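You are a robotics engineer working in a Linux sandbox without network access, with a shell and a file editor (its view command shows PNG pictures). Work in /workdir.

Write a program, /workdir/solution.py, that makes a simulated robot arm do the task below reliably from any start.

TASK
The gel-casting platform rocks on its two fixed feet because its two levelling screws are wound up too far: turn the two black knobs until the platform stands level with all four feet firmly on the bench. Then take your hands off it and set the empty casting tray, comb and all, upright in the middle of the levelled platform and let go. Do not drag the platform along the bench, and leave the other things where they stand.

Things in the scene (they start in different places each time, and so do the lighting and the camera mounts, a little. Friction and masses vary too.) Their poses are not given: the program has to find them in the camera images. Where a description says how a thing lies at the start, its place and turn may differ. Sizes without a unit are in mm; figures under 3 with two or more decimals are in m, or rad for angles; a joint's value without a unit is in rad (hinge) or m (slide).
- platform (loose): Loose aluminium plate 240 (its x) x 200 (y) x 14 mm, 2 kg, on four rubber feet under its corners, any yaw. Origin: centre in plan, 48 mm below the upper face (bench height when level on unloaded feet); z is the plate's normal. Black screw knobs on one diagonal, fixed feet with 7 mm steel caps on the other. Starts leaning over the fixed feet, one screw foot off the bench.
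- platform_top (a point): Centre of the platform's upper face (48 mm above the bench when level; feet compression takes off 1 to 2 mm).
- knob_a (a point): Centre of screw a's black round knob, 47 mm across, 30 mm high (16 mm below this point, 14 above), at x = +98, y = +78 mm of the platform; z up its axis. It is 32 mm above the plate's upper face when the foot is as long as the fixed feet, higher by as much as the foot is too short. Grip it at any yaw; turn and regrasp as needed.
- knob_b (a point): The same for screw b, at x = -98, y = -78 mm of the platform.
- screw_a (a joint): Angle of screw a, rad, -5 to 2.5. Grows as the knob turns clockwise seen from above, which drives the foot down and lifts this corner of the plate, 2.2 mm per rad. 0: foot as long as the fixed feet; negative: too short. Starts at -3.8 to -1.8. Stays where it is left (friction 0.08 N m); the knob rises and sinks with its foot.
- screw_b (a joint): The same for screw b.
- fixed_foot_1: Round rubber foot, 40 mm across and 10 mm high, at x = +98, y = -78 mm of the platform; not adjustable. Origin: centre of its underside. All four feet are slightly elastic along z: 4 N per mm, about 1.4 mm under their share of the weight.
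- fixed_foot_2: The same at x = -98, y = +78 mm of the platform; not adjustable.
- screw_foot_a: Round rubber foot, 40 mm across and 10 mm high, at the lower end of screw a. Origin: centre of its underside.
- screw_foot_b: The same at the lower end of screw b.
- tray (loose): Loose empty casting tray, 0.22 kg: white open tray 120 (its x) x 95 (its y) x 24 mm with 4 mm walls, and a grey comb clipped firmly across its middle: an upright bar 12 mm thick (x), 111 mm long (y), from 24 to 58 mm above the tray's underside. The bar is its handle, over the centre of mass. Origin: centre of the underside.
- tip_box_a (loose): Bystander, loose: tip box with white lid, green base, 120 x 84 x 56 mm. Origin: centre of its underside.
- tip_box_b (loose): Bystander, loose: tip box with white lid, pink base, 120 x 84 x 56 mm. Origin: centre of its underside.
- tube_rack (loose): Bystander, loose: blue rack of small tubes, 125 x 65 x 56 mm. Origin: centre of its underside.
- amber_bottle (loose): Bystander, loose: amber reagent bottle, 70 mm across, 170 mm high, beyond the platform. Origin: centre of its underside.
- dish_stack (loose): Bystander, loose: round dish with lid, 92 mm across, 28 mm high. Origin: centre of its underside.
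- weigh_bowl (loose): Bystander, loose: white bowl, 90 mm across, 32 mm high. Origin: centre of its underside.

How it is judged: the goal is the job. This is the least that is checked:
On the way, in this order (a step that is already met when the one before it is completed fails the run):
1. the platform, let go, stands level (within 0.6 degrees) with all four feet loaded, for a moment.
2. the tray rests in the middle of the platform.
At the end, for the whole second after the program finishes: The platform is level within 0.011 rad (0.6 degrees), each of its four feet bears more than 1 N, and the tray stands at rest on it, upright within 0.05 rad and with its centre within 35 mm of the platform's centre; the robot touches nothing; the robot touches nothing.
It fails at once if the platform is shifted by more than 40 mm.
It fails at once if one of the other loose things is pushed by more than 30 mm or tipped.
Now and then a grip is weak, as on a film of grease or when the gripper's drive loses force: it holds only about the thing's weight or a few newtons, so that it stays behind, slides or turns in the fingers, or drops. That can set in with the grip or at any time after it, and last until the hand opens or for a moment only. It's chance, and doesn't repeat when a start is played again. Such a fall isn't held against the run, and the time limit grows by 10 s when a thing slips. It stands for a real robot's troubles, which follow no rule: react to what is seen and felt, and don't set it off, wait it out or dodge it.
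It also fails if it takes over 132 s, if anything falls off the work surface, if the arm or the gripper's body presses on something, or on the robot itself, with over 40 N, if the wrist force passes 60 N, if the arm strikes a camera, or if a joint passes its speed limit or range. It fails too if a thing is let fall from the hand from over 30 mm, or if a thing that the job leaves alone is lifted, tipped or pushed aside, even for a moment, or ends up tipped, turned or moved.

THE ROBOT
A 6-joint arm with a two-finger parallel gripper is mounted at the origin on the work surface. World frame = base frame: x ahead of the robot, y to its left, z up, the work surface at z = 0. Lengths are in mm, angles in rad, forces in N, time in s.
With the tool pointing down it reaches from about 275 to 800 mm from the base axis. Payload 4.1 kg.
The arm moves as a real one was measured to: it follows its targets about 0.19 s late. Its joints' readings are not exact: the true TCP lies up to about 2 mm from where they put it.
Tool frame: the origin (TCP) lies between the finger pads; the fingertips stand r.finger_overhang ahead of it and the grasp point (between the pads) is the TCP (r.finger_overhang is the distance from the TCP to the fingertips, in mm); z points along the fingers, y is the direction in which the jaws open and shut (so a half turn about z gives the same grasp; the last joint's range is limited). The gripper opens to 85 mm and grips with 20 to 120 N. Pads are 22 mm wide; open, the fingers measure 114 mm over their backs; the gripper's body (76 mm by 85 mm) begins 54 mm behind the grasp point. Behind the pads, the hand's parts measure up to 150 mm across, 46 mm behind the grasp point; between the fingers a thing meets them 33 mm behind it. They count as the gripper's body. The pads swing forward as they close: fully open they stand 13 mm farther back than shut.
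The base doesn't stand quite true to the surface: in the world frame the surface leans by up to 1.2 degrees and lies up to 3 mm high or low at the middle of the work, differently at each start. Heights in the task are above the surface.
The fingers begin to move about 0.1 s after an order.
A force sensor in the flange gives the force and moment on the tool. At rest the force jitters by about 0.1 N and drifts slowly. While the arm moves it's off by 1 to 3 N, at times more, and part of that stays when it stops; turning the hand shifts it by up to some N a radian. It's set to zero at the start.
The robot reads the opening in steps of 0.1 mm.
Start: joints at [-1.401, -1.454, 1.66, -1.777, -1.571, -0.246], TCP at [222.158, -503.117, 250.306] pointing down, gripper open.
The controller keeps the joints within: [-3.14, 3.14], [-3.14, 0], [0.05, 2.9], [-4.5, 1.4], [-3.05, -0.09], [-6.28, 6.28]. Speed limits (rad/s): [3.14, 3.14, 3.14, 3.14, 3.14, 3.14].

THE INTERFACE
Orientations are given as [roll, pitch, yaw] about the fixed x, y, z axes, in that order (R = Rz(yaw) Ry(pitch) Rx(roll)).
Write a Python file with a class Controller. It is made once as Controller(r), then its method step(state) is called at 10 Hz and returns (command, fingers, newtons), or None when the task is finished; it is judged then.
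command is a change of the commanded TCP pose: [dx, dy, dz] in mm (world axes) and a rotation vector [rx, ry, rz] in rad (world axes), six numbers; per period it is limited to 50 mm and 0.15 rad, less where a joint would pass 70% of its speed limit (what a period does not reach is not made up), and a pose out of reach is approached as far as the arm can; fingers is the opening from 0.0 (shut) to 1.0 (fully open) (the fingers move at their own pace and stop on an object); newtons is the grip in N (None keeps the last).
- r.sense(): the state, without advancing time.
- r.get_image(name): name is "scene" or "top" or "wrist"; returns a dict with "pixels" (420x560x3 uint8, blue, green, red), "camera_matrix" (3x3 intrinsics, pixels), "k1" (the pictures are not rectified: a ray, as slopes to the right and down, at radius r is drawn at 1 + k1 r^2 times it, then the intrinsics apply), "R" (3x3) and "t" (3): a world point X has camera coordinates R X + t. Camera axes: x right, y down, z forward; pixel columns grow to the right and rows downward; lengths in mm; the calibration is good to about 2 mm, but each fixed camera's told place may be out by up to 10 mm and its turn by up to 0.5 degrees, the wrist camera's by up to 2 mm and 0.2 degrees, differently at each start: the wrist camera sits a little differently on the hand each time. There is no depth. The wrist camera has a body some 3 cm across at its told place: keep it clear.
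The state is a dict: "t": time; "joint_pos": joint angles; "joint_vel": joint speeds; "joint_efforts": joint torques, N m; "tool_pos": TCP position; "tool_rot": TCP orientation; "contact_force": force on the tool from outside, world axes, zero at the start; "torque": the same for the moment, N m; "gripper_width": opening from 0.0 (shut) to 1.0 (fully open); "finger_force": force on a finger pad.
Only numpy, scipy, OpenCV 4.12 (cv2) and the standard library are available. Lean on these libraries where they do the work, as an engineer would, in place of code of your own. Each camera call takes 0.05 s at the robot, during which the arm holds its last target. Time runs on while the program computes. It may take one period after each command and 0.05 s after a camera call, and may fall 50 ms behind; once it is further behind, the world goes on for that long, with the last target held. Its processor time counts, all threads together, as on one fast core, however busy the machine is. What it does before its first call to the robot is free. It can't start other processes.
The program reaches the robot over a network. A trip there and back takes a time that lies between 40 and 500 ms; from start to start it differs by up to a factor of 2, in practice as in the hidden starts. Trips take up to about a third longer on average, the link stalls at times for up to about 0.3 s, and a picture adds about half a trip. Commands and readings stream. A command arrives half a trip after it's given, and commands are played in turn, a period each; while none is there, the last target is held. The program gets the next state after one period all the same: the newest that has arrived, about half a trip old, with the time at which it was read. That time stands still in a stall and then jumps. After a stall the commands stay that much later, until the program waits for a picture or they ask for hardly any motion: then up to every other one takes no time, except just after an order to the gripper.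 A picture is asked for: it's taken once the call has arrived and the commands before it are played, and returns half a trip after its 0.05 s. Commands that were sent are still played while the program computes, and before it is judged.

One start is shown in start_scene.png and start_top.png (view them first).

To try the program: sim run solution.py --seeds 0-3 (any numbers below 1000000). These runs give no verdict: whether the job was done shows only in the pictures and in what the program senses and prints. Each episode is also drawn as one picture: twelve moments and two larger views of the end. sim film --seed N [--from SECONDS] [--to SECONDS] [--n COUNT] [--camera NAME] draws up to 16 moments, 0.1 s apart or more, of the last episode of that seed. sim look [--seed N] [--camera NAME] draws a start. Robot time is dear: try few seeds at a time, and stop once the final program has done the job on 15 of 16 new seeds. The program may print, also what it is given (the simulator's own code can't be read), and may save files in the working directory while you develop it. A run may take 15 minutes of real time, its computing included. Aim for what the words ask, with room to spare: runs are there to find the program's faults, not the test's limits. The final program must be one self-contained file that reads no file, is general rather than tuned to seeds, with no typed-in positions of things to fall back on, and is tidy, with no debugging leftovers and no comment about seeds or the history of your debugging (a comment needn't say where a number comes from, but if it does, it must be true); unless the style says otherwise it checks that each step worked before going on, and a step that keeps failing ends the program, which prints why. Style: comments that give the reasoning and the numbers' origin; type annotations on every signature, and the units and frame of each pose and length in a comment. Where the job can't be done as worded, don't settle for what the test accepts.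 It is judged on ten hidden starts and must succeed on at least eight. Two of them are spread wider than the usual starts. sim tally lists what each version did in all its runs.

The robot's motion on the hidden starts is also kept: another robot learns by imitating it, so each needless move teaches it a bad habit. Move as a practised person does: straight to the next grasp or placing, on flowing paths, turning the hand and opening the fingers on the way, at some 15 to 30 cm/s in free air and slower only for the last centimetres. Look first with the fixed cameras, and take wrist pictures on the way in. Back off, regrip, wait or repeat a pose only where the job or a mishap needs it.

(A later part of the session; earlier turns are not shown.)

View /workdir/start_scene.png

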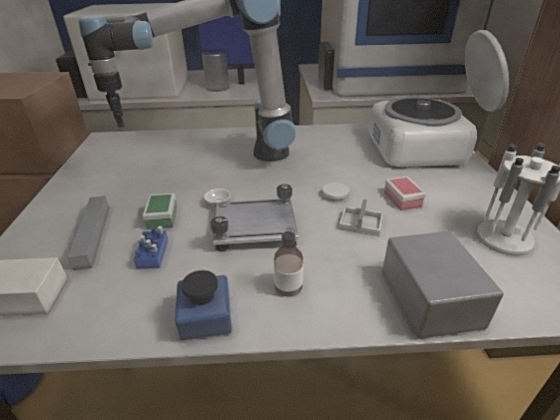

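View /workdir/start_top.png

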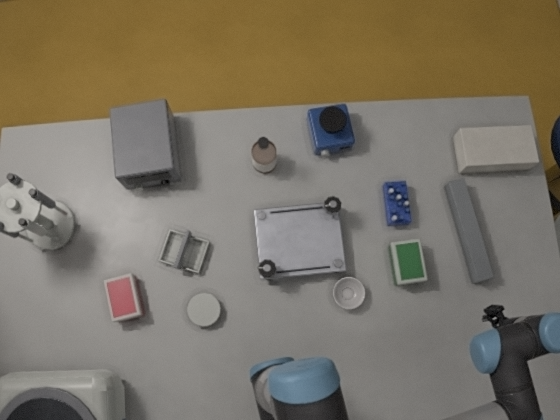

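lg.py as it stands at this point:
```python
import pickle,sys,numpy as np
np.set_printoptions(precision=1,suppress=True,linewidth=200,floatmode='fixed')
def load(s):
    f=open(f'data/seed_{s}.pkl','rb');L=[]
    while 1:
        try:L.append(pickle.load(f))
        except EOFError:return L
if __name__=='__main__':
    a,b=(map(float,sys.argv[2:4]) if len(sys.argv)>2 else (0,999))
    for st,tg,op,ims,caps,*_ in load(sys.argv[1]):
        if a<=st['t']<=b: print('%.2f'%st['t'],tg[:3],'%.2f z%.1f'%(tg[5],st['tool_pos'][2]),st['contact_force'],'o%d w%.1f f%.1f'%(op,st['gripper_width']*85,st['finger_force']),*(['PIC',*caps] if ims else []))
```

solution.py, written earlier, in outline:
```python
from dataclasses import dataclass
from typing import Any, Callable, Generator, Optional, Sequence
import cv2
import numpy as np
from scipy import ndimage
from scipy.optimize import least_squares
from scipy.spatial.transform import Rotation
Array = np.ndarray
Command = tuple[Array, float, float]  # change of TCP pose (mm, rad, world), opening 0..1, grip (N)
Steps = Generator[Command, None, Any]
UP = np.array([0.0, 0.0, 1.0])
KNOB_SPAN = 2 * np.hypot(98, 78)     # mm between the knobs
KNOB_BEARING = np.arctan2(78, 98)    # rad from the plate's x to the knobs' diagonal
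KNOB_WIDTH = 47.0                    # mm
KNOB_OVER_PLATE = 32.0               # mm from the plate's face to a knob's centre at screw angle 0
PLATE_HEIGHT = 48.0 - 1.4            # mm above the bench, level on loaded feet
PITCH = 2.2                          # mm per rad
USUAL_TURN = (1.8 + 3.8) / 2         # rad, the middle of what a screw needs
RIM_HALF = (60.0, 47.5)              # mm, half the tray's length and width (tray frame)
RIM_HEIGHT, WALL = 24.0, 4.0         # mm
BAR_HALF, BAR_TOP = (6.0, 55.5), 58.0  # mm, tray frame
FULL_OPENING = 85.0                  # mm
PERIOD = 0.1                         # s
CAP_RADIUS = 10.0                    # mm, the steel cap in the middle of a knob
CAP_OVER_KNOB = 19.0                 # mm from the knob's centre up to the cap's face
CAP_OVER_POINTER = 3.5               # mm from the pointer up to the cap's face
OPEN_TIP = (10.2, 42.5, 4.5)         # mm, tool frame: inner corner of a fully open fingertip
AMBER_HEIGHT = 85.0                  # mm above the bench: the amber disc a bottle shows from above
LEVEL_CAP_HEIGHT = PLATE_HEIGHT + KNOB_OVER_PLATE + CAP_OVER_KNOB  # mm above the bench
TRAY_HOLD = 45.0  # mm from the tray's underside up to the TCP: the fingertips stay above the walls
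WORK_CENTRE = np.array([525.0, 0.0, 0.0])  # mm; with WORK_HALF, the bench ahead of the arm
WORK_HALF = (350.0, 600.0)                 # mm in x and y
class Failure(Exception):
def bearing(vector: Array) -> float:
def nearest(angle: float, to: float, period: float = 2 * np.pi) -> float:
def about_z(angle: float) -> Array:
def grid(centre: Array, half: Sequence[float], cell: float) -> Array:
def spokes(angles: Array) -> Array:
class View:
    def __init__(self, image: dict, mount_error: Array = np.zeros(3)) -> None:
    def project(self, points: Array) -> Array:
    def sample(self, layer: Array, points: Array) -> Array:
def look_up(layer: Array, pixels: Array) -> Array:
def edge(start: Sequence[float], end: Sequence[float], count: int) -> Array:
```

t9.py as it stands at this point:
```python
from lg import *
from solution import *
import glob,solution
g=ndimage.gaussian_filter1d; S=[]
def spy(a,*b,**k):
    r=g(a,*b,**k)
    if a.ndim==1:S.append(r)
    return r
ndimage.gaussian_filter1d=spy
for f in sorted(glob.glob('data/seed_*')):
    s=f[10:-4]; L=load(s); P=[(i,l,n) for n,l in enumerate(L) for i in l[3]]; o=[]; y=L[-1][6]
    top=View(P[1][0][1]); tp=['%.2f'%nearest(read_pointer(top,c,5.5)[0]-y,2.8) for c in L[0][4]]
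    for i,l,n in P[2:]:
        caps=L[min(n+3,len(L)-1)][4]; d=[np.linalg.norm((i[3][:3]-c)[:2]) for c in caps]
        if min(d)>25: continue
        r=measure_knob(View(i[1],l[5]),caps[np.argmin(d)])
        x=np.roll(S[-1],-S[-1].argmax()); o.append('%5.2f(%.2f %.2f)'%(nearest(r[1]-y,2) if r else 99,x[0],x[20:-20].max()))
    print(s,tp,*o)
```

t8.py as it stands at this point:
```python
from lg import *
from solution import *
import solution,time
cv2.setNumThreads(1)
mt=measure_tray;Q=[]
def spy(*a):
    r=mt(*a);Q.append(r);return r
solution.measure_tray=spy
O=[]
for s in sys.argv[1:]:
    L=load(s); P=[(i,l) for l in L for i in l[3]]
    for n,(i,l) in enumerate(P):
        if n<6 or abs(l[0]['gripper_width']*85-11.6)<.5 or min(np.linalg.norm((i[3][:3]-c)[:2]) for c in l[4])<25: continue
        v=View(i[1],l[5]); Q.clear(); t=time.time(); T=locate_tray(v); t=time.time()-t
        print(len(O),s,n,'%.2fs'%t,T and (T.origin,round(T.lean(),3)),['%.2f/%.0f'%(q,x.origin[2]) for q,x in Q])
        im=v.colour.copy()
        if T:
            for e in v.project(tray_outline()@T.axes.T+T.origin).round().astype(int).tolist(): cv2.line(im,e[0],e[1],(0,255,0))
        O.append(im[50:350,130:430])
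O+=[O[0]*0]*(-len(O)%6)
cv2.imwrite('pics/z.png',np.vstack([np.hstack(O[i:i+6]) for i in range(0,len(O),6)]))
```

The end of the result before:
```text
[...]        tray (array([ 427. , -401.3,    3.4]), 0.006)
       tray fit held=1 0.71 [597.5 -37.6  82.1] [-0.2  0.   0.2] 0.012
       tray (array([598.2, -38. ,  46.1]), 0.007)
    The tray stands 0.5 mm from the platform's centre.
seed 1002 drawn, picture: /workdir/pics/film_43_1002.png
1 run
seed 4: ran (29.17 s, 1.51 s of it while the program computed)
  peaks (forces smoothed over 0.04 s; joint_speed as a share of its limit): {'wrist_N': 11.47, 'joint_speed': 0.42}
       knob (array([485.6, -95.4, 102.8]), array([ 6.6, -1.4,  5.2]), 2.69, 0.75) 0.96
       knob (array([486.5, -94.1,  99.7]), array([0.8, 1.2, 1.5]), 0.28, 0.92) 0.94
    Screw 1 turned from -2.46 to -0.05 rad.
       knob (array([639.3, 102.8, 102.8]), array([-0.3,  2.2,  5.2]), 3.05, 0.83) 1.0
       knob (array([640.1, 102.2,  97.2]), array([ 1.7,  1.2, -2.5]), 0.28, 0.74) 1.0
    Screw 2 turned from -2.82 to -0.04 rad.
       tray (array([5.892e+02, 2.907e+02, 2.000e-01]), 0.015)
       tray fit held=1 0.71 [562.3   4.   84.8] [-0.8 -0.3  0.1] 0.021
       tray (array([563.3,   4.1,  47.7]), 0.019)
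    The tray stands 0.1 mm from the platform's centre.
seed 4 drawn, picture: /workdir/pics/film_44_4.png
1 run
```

```bash
cd /workdir; export OMP_NUM_THREADS=1; python3 t9.py | grep 99.00; sed -i 's/T=locate_tray(v)/T=locate_tray(v,i[3][2]-125)/' t8.py; python3 t8.py 4 1002 i8 j8 j9; python3 lg.py 4 | grep -A1 PIC | cut -c1-50; python3 - <<'E'
from lg import *
from solution import *
import glob
rng=np.random.default_rng(0); bad=n=0
for f in glob.glob('data/seed_*'):
    L=load(f[10:-4])
    for i,l in [(i,l) for l in L for i in l[3]]:
        if i[3][2]<100:
            v=View(i[1],l[5]); r=measure_knob(v,i[3][:3]+15*UP)
            for dz in(-9,-5,5,9):
                q=measure_knob(v,r[0]+[*rng.uniform(-3,3,2),dz]); n+=1
                if q is None or np.linalg.norm(q[0]-r[0])>1.5: bad+=1; print(f,dz,q and q[0]-r[0])
print(bad,n)
E
```

```text
0 4 6 0.16s (array([589.2, 290.7,   0.2]), 0.015) ['0.95/0', '0.95/0', '0.95/0']
1 4 8 0.95s (array([563.3,   4.1,  47.7]), 0.019) ['0.61/25', '0.60/25', '0.61/25', '0.41/-11', '0.49/69', '0.50/65', '0.55/46', '0.48/52', '0.82/48', '0.82/48', '0.61/25', '0.46/41', '0.61/25', '0.60/25', '0.61/25']
2 1002 6 0.14s (array([ 427.0, -401.3,    3.4]), 0.006) ['0.96/3', '0.96/3', '0.96/3']
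3 1002 8 0.19s (array([598.2, -38.0,  46.1]), 0.007) ['0.34/-19', '0.92/46', '0.92/46']
4 i8 7 0.14s (array([ 432.2, -382.6,   -0.1]), 0.011) ['0.97/-0', '0.97/-0', '0.97/-0']
5 i8 8 0.15s (array([ 432.0, -382.7,    0.2]), 0.01) ['0.91/0', '0.91/0', '0.92/0']
6 i8 9 0.14s (array([ 440.1, -386.6,   -0.1]), 0.011) ['0.92/-0', '0.92/-0', '0.92/-0']
7 i8 10 0.21s None []
8 i8 11 0.85s (array([538.3,   8.9,  69.0]), 0.43) ['0.72/69', '0.72/69', '0.70/69', '0.72/69', '0.72/69', '0.73/69', '0.74/69', '0.55/63', '0.56/62', '0.72/69', '0.72/69', '0.72/69', '0.72/69', '0.72/69', '0.70/69']
9 i8 12 0.73s (array([538.1,  10.2,  70.5]), 0.442) ['0.55/17', '0.70/71', '0.55/18', '0.69/72', '0.69/71', '0.55/18', '0.55/17', '0.58/13', '0.59/13', '0.59/14', '0.55/17', '0.56/13', '0.55/17', '0.70/71', '0.55/18']
10 i8 13 0.78s (array([538.6,   9.1,  68.7]), 0.437) ['0.72/69', '0.71/69', '0.70/69', '0.70/69', '0.71/69', '0.71/69', '0.72/69', '0.72/69', '0.72/69', '0.72/69', '0.71/69', '0.71/69', '0.72/69', '0.71/69', '0.70/69']
11 j8 7 0.13s (array([ 432.2, -382.6,   -0.1]), 0.011) ['0.97/-0', '0.97/-0', '0.97/-0']
12 j8 8 0.79s (array([535.3,  13.6,  70.1]), 0.453) ['0.69/70', '0.69/70', '0.70/70', '0.54/65', '0.55/65', '0.70/70', '0.55/65', '0.55/65', '0.55/65', '0.70/70', '0.70/70', '0.70/70', '0.69/70', '0.69/70', '0.70/70']
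13 j8 10 0.19s (array([565.8,  92.7,  45.0]), 0.015) ['0.62/52', '0.62/52', '0.80/45']
14 j9 7 0.15s (array([ 542.8, -266.9,   -0.0]), 0.02) ['0.85/-0', '0.85/-0', '0.85/-0']
15 j9 8 0.16s (array([ 531.7, -181.7,    0.8]), 0.023) ['0.91/1', '0.91/1', '0.91/1']
16 j9 9 0.15s (array([ 531.3, -181.9,   -0.2]), 0.022) ['0.89/-0', '0.89/-0', '0.89/-0']
17 j9 11 0.16s (array([587.7,  -3.8,  44.7]), 0.019) ['0.87/45', '0.87/45', '0.87/45']
0.00 [ 224.5 -499.3  249.4] -1.15 z250.3 [0.0 0.0 
1.37 [ 231.7 -488.0  246.9] -1.13 z250.3 [ 0.0 -0.
--
3.55 [480.1 -94.2 155.3] -0.47 z169.4 [ 2.4 -1.5 -
4.45 [482.3 -94.7 148.3] -0.47 z157.6 [ 2.5 -1.9  
--
8.34 [485.7 -95.3  87.3] -2.93 z83.6 [-6.5  5.1  9
9.03 [485.7 -95.3  99.7] -2.93 z83.2 [2.0 6.1 0.3]
--
10.64 [639.6 101.0 155.3] -2.93 z158.0 [ 1.9  5.5 
11.31 [639.5 101.7 148.3] -2.93 z157.6 [ 2.2  6.1 
--
15.38 [638.5 101.0  89.1] -5.74 z85.8 [18.1  6.5  
16.10 [638.5 101.0 102.3] -5.74 z84.7 [ 6.1 -0.6  
--
17.68 [580.1 276.8 125.0] -5.13 z136.3 [8.7 1.8 0.
18.55 [582.8 280.6 122.3] -5.13 z125.0 [8.5 0.8 0.
--
22.67 [563.3   4.1 127.2] -5.14 z149.9 [ 7.9  1.5 
23.37 [563.4   4.1 123.6] -5.14 z128.3 [ 7.2  1.1 
--
26.07 [557.1  -9.6 172.4] -5.14 z120.6 [ 8.9  1.9 
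data/seed_1002.pkl 9 None
data/seed_j8.pkl 9 None
data/seed_1.pkl 9 None
data/seed_i6.pkl 5 None
data/seed_i6.pkl 9 None
data/seed_5.pkl 9 None
data/seed_i8.pkl 5 None
data/seed_i8.pkl 9 None
data/seed_i7.pkl 9 None
data/seed_j10.pkl 9 None
data/seed_j10.pkl 5 None
data/seed_j10.pkl 9 None
data/seed_j10.pkl 9 None
data/seed_j9.pkl 9 None
14 172
```

```bash
cd /workdir; md5sum solution.py; sim run solution.py --seeds 2000-2007 | grep -v printed:
```

```text
fba470638871a7d1532162932199335f  solution.py
seed 2000: ran (30.14 s, 0.68 s of it while the program computed)
  peaks (forces smoothed over 0.04 s; joint_speed as a share of its limit): {'wrist_N': 11.01, 'joint_speed': 0.43}
    Screw 1 turned from -3.61 to -0.07 rad.
    Screw 2 turned from -3.51 to -0.03 rad.
    The tray stands 0.2 mm from the platform's centre.
seed 2001: ran (31.12 s, 0.7 s of it while the program computed)
  peaks (forces smoothed over 0.04 s; joint_speed as a share of its limit): {'wrist_N': 18.78, 'joint_speed': 0.48}
    Screw 1 turned from -2.12 to -0.03 rad.
    Screw 2 turned from -2.26 to -0.02 rad.
    The tray stands 0.5 mm from the platform's centre.
seed 2002: ran (32.29 s, 0.69 s of it while the program computed)
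  peaks (forces smoothed over 0.04 s; joint_speed as a share of its limit): {'wrist_N': 18.08, 'joint_speed': 0.42}
    Screw 1 turned from -3.27 to -0.04 rad.
    Screw 2 turned from -3.48 to -0.06 rad.
    The tray stands 0.4 mm from the platform's centre.
seed 2003: ran (31.26 s, 0.69 s of it while the program computed)
  peaks (forces smoothed over 0.04 s; joint_speed as a share of its limit): {'wrist_N': 21.27, 'joint_speed': 0.42}
    Screw 1 turned from -3.32 to -0.06 rad.
    Screw 2 turned from -3.30 to -0.07 rad.
    The tray stands 1.2 mm from the platform's centre.
seed 2004: ran (34.68 s, 0.6 s of it while the program computed)
  peaks (forces smoothed over 0.04 s; joint_speed as a share of its limit): {'wrist_N': 12.81, 'joint_speed': 0.42}
    Screw 1 turned from -3.22 to -0.02 rad.
    Screw 2 turned from -3.55 to -0.02 rad.
    The tray stands 0.1 mm from the platform's centre.
seed 2005: ran (28.08 s, 0.65 s of it while the program computed)
  peaks (forces smoothed over 0.04 s; joint_speed as a share of its limit): {'wrist_N': 12.67, 'joint_speed': 0.42}
    Screw 1 turned from -3.32 to -0.04 rad.
    Screw 2 turned from -2.06 to -0.03 rad.
    The tray stands 0.2 mm from the platform's centre.
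seed 2006: ran (38.83 s, 0.81 s of it while the program computed)
  peaks (forces smoothed over 0.04 s; joint_speed as a share of its limit): {'wrist_N': 8.17, 'joint_speed': 0.42}
    Screw 1 turned from -2.21 to -0.06 rad.
    Screw 2 turned from -3.06 to -0.06 rad.
    The tray isn't in place; taking it again.
    The tray stands 0.5 mm from the platform's centre.
seed 2007: ran (30.35 s, 0.65 s of it while the program computed)
  peaks (forces smoothed over 0.04 s; joint_speed as a share of its limit): {'wrist_N': 15.88, 'joint_speed': 0.42}
    Screw 1 turned from -1.99 to -0.03 rad.
    Screw 2 turned from -3.66 to -0.04 rad.
    The tray stands 0.8 mm from the platform's centre.
seed 2000 drawn, picture: /workdir/pics/film_52_2000.png
seed 2001 drawn, picture: /workdir/pics/film_52_2001.png
seed 2002 drawn, picture: /workdir/pics/film_52_2002.png
seed 2003 drawn, picture: /workdir/pics/film_52_2003.png
seed 2004 drawn, picture: /workdir/pics/film_52_2004.png
seed 2005 drawn, picture: /workdir/pics/film_52_2005.png
seed 2006 drawn, picture: /workdir/pics/film_52_2006.png
seed 2007 drawn, picture: /workdir/pics/film_52_2007.png
8 run
```

```bash
cd /workdir; sim run solution.py --seeds 2008-2015 | grep -v printed:; sim film --seed 2006 --from 21 --to 28.5 --n 16 --camera wrist
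```

View /workdir/pics/film_52_2006.png

```text
seed 2008: ran (32.76 s, 0.85 s of it while the program computed)
  peaks (forces smoothed over 0.04 s; joint_speed as a share of its limit): {'wrist_N': 11.21, 'joint_speed': 0.42}
    Screw 1 turned from -2.25 to -0.07 rad.
    Screw 2 turned from -3.06 to -0.04 rad.
    The tray isn't in place; taking it again.
    The tray stands 0.2 mm from the platform's centre.
seed 2009: ran (30.88 s, 0.68 s of it while the program computed)
  peaks (forces smoothed over 0.04 s; joint_speed as a share of its limit): {'wrist_N': 19.74, 'joint_speed': 0.42}
    Screw 1 turned from -3.66 to -0.04 rad.
    Screw 2 turned from -2.80 to -0.04 rad.
    The tray stands 0.1 mm from the platform's centre.
seed 2010: ran (28.79 s, 0.67 s of it while the program computed)
  peaks (forces smoothed over 0.04 s; joint_speed as a share of its limit): {'wrist_N': 10.75, 'joint_speed': 0.41}
    Screw 1 turned from -2.46 to -0.05 rad.
    Screw 2 turned from -2.18 to -0.03 rad.
    The tray stands 0.1 mm from the platform's centre.
seed 2011: ran (29.82 s, 0.68 s of it while the program computed)
  peaks (forces smoothed over 0.04 s; joint_speed as a share of its limit): {'wrist_N': 14.81, 'joint_speed': 0.42}
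    Screw 1 turned from -3.16 to -0.03 rad.
    Screw 2 turned from -3.21 to -0.05 rad.
    The tray stands 0.6 mm from the platform's centre.
seed 2012: ran (28.32 s, 0.62 s of it while the program computed)
  peaks (forces smoothed over 0.04 s; joint_speed as a share of its limit): {'wrist_N': 17.66, 'joint_speed': 0.41}
    Screw 1 turned from -3.14 to -0.05 rad.
    Screw 2 turned from -3.40 to -0.05 rad.
    The tray stands 0.7 mm from the platform's centre.
seed 2013: ran (31.26 s, 0.66 s of it while the program computed)
  peaks (forces smoothed over 0.04 s; joint_speed as a share of its limit): {'wrist_N': 8.47, 'joint_speed': 0.42}
    Screw 1 turned from -1.98 to -0.05 rad.
    Screw 2 turned from -3.06 to -0.05 rad.
    The tray stands 0.4 mm from the platform's centre.
seed 2014: ran (30.73 s, 0.62 s of it while the program computed)
  peaks (forces smoothed over 0.04 s; joint_speed as a share of its limit): {'wrist_N': 15.69, 'joint_speed': 0.42}
    Screw 1 turned from -2.41 to -0.02 rad.
    Screw 2 turned from -2.96 to -0.04 rad.
    The tray stands 0.4 mm from the platform's centre.
seed 2015: ran (34.41 s, 0.88 s of it while the program computed)
  peaks (forces smoothed over 0.04 s; joint_speed as a share of its limit): {'wrist_N': 17.31, 'joint_speed': 0.42}
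    Screw 1 turned from -2.85 to -0.06 rad.
    Screw 2 turned from -2.14 to -0.02 rad.
    The tray isn't in place; taking it again.
    The tray stands 0.8 mm from the platform's centre.
seed 2008 drawn, picture: /workdir/pics/film_60_2008.png
seed 2009 drawn, picture: /workdir/pics/film_60_2009.png
seed 2010 drawn, picture: /workdir/pics/film_60_2010.png
seed 2011 drawn, picture: /workdir/pics/film_60_2011.png
seed 2012 drawn, picture: /workdir/pics/film_60_2012.png
seed 2013 drawn, picture: /workdir/pics/film_60_2013.png
seed 2014 drawn, picture: /workdir/pics/film_60_2014.png
seed 2015 drawn, picture: /workdir/pics/film_60_2015.png
8 run
picture: /workdir/pics/part_1_2006.png
```

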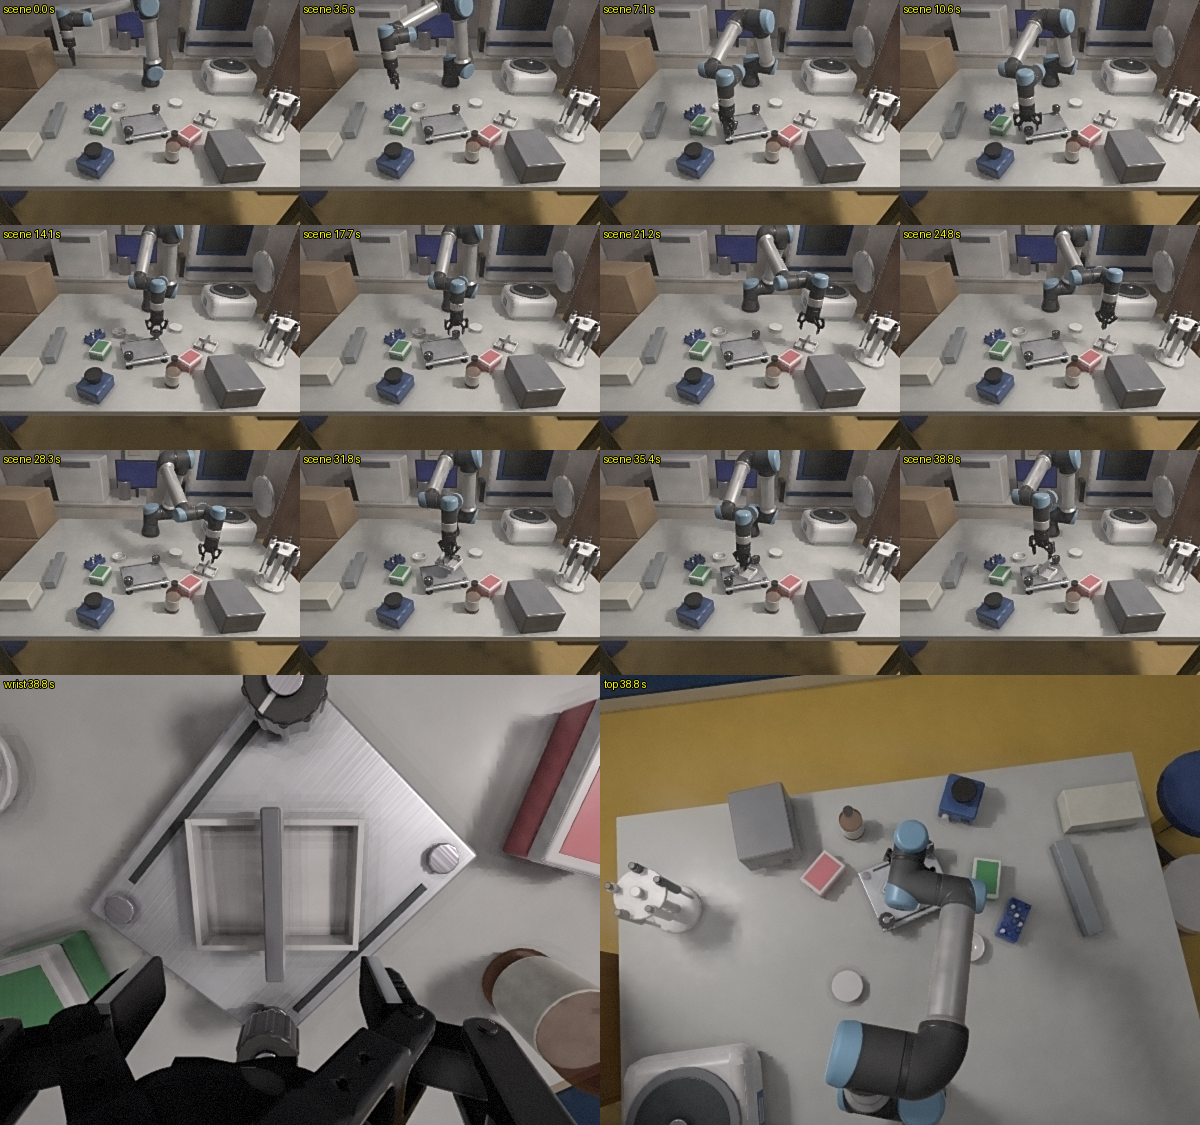

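```bash
cd /workdir; a=$(sim film --seed 2008 --from 17 --to 23 --n 16 --camera wrist | awk '{print $2}'); b=$(sim film --seed 2015 --from 18 --to 24 --n 16 --camera wrist| awk '{print $2}'); c=$(sim film --seed 2006 --from 22 --to 25 --n 16 --camera wrist| awk '{print $2}'); python3 - <<E
import cv2,numpy as np,glob
cv2.imwrite('pics/z.png',cv2.resize(np.vstack([cv2.imread(p) for p in ("$c","$a","$b")]),None,fx=.75,fy=.75,interpolation=cv2.INTER_AREA))
I=[cv2.resize(cv2.imread(glob.glob(f'pics/film_*_{s}.png')[0])[675:],None,fx=.4,fy=.4,interpolation=cv2.INTER_AREA) for s in range(2000,2016)]
cv2.imwrite('pics/z2.png',np.vstack([np.hstack(I[i:i+4]) for i in range(0,16,4)]))
E
sim tally | tail -5
```

View /workdir/pics/z.png

View /workdir/pics/z2.png

```text
version 12, dev.py: 1 runs, on seeds 11; peak wrist force 17 N, highest fall 0 mm, largest shift of a thing to be left alone 3 mm
version 13, solution.py: 8 runs, on seeds 1000-1007; peak wrist force 26 N, highest fall 0 mm, largest shift of a thing to be left alone 4 mm
version 14, dev.py: 1 runs, on seeds 1002; peak wrist force 27 N, highest fall 0 mm, largest shift of a thing to be left alone 2 mm
version 15, dev.py: 2 runs, on seeds 4,1002; peak wrist force 13 N, highest fall 0 mm, largest shift of a thing to be left alone 1 mm
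version 16, solution.py as it stands: 16 runs, on seeds 2000-2015; peak wrist force 21 N, highest fall 26 mm, largest shift of a thing to be left alone 2 mm
```

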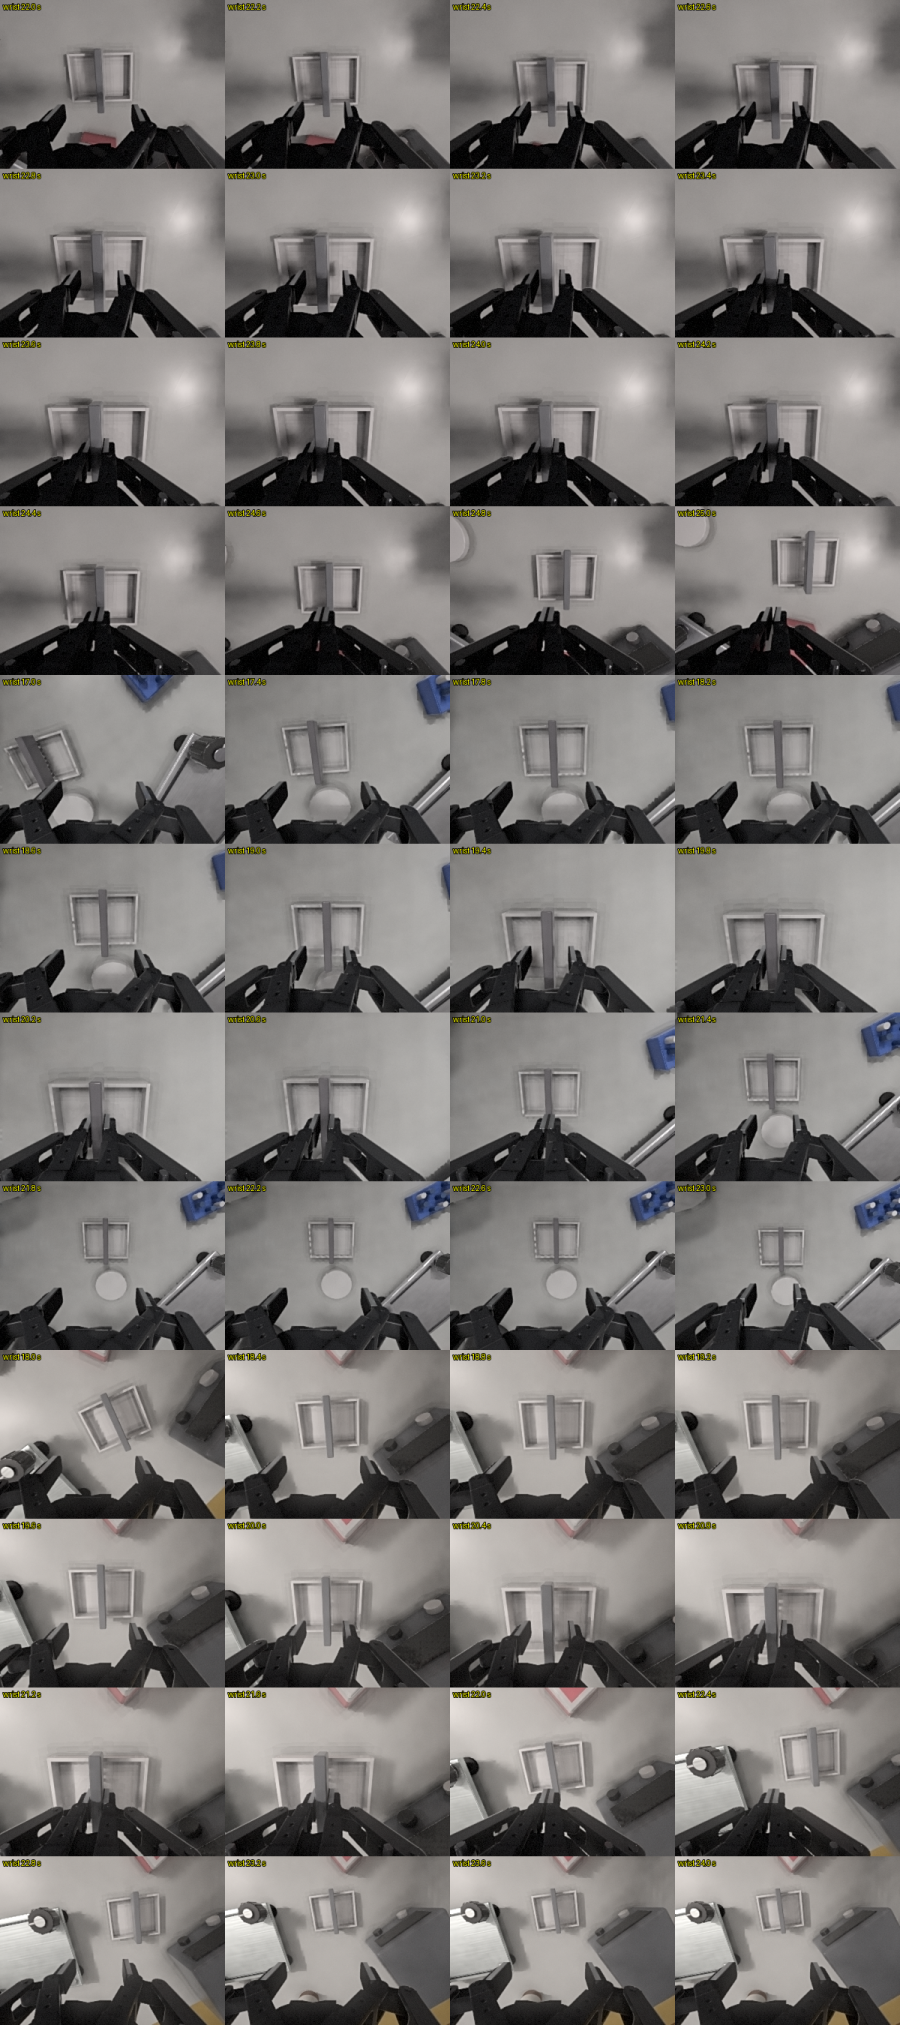

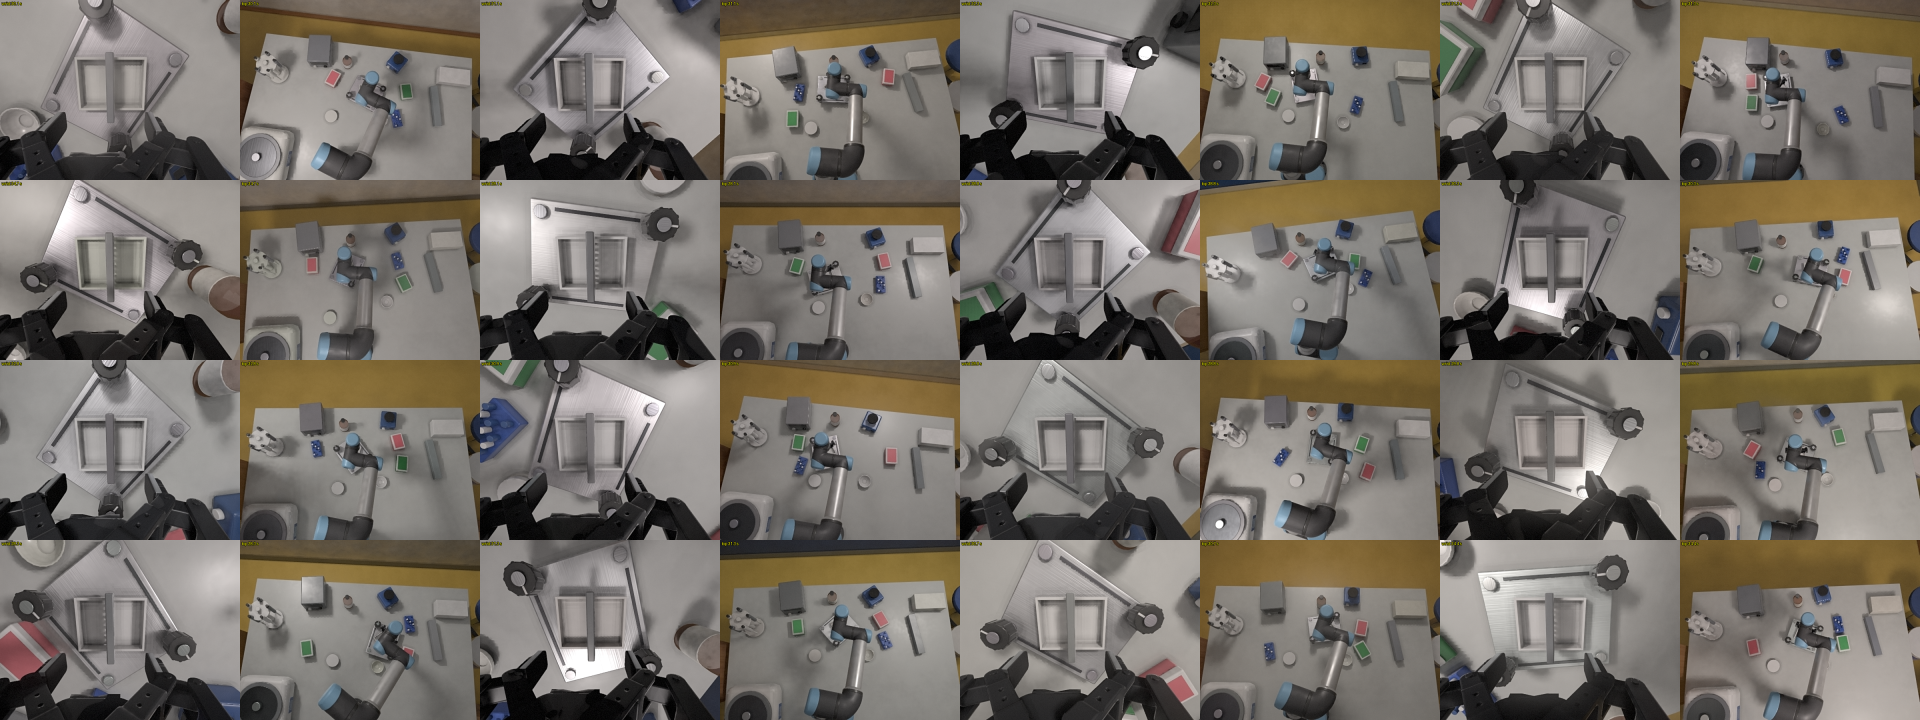

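```bash
cd /workdir; md5sum solution.py; grep -n -i -E "seed|pickle|open\(|debug|^import|^from" solution.py; python3 - <<'E'
import ast,re
s=open('solution.py').read(); t=ast.parse(s)
print('unannotated',[f.name for f in ast.walk(t) if isinstance(f,ast.FunctionDef) and (f.returns is None or any(a.annotation is None and a.arg!='self' for a in f.args.args))])
print('unused',[n for n in set(re.findall(r'^(?:\s*def )?([A-Za-z_]+)(?: =|\()',s,re.M)) if len(re.findall(r'\b'+n+r'\b',s))<2])
E
sim tally
```

```text
fba470638871a7d1532162932199335f  solution.py
11:from dataclasses import dataclass
12:from typing import Any, Callable, Generator, Optional, Sequence
14:import cv2
15:import numpy as np
16:from scipy import ndimage
17:from scipy.optimize import least_squares
18:from scipy.spatial.transform import Rotation
unannotated []
unused []
versions 1-4: 15 runs
version 5, dev.py: 3 runs, on seeds 0-2; peak wrist force 1 N, highest fall 0 mm, largest shift of a thing to be left alone 0 mm
version 6, dev.py: 1 runs, on seeds 0; peak wrist force 22 N, highest fall 0 mm, largest shift of a thing to be left alone 2 mm
version 7, dev.py: 1 runs, on seeds 1; peak wrist force 13 N, highest fall 0 mm, largest shift of a thing to be left alone 2 mm
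version 8, dev.py: 6 runs, on seeds 2-5,200,206; peak wrist force 24 N, highest fall 0 mm, largest shift of a thing to be left alone 2 mm
version 9, dev.py: 3 runs, on seeds 6-8; peak wrist force 61 N, highest fall 47 mm, largest shift of a thing to be left alone 2 mm
version 10, dev.py: 1 runs, on seeds 8; peak wrist force 12 N, highest fall 7 mm, largest shift of a thing to be left alone 2 mm
version 11, dev.py: 2 runs, on seeds 9-10; peak wrist force 15 N, highest fall 41 mm, largest shift of a thing to be left alone 1 mm
version 12, dev.py: 1 runs, on seeds 11; peak wrist force 17 N, highest fall 0 mm, largest shift of a thing to be left alone 3 mm
version 13, solution.py: 8 runs, on seeds 1000-1007; peak wrist force 26 N, highest fall 0 mm, largest shift of a thing to be left alone 4 mm
version 14, dev.py: 1 runs, on seeds 1002; peak wrist force 27 N, highest fall 0 mm, largest shift of a thing to be left alone 2 mm
version 15, dev.py: 2 runs, on seeds 4,1002; peak wrist force 13 N, highest fall 0 mm, largest shift of a thing to be left alone 1 mm
version 16, solution.py as it stands: 16 runs, on seeds 2000-2015; peak wrist force 21 N, highest fall 26 mm, largest shift of a thing to be left alone 2 mm
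```

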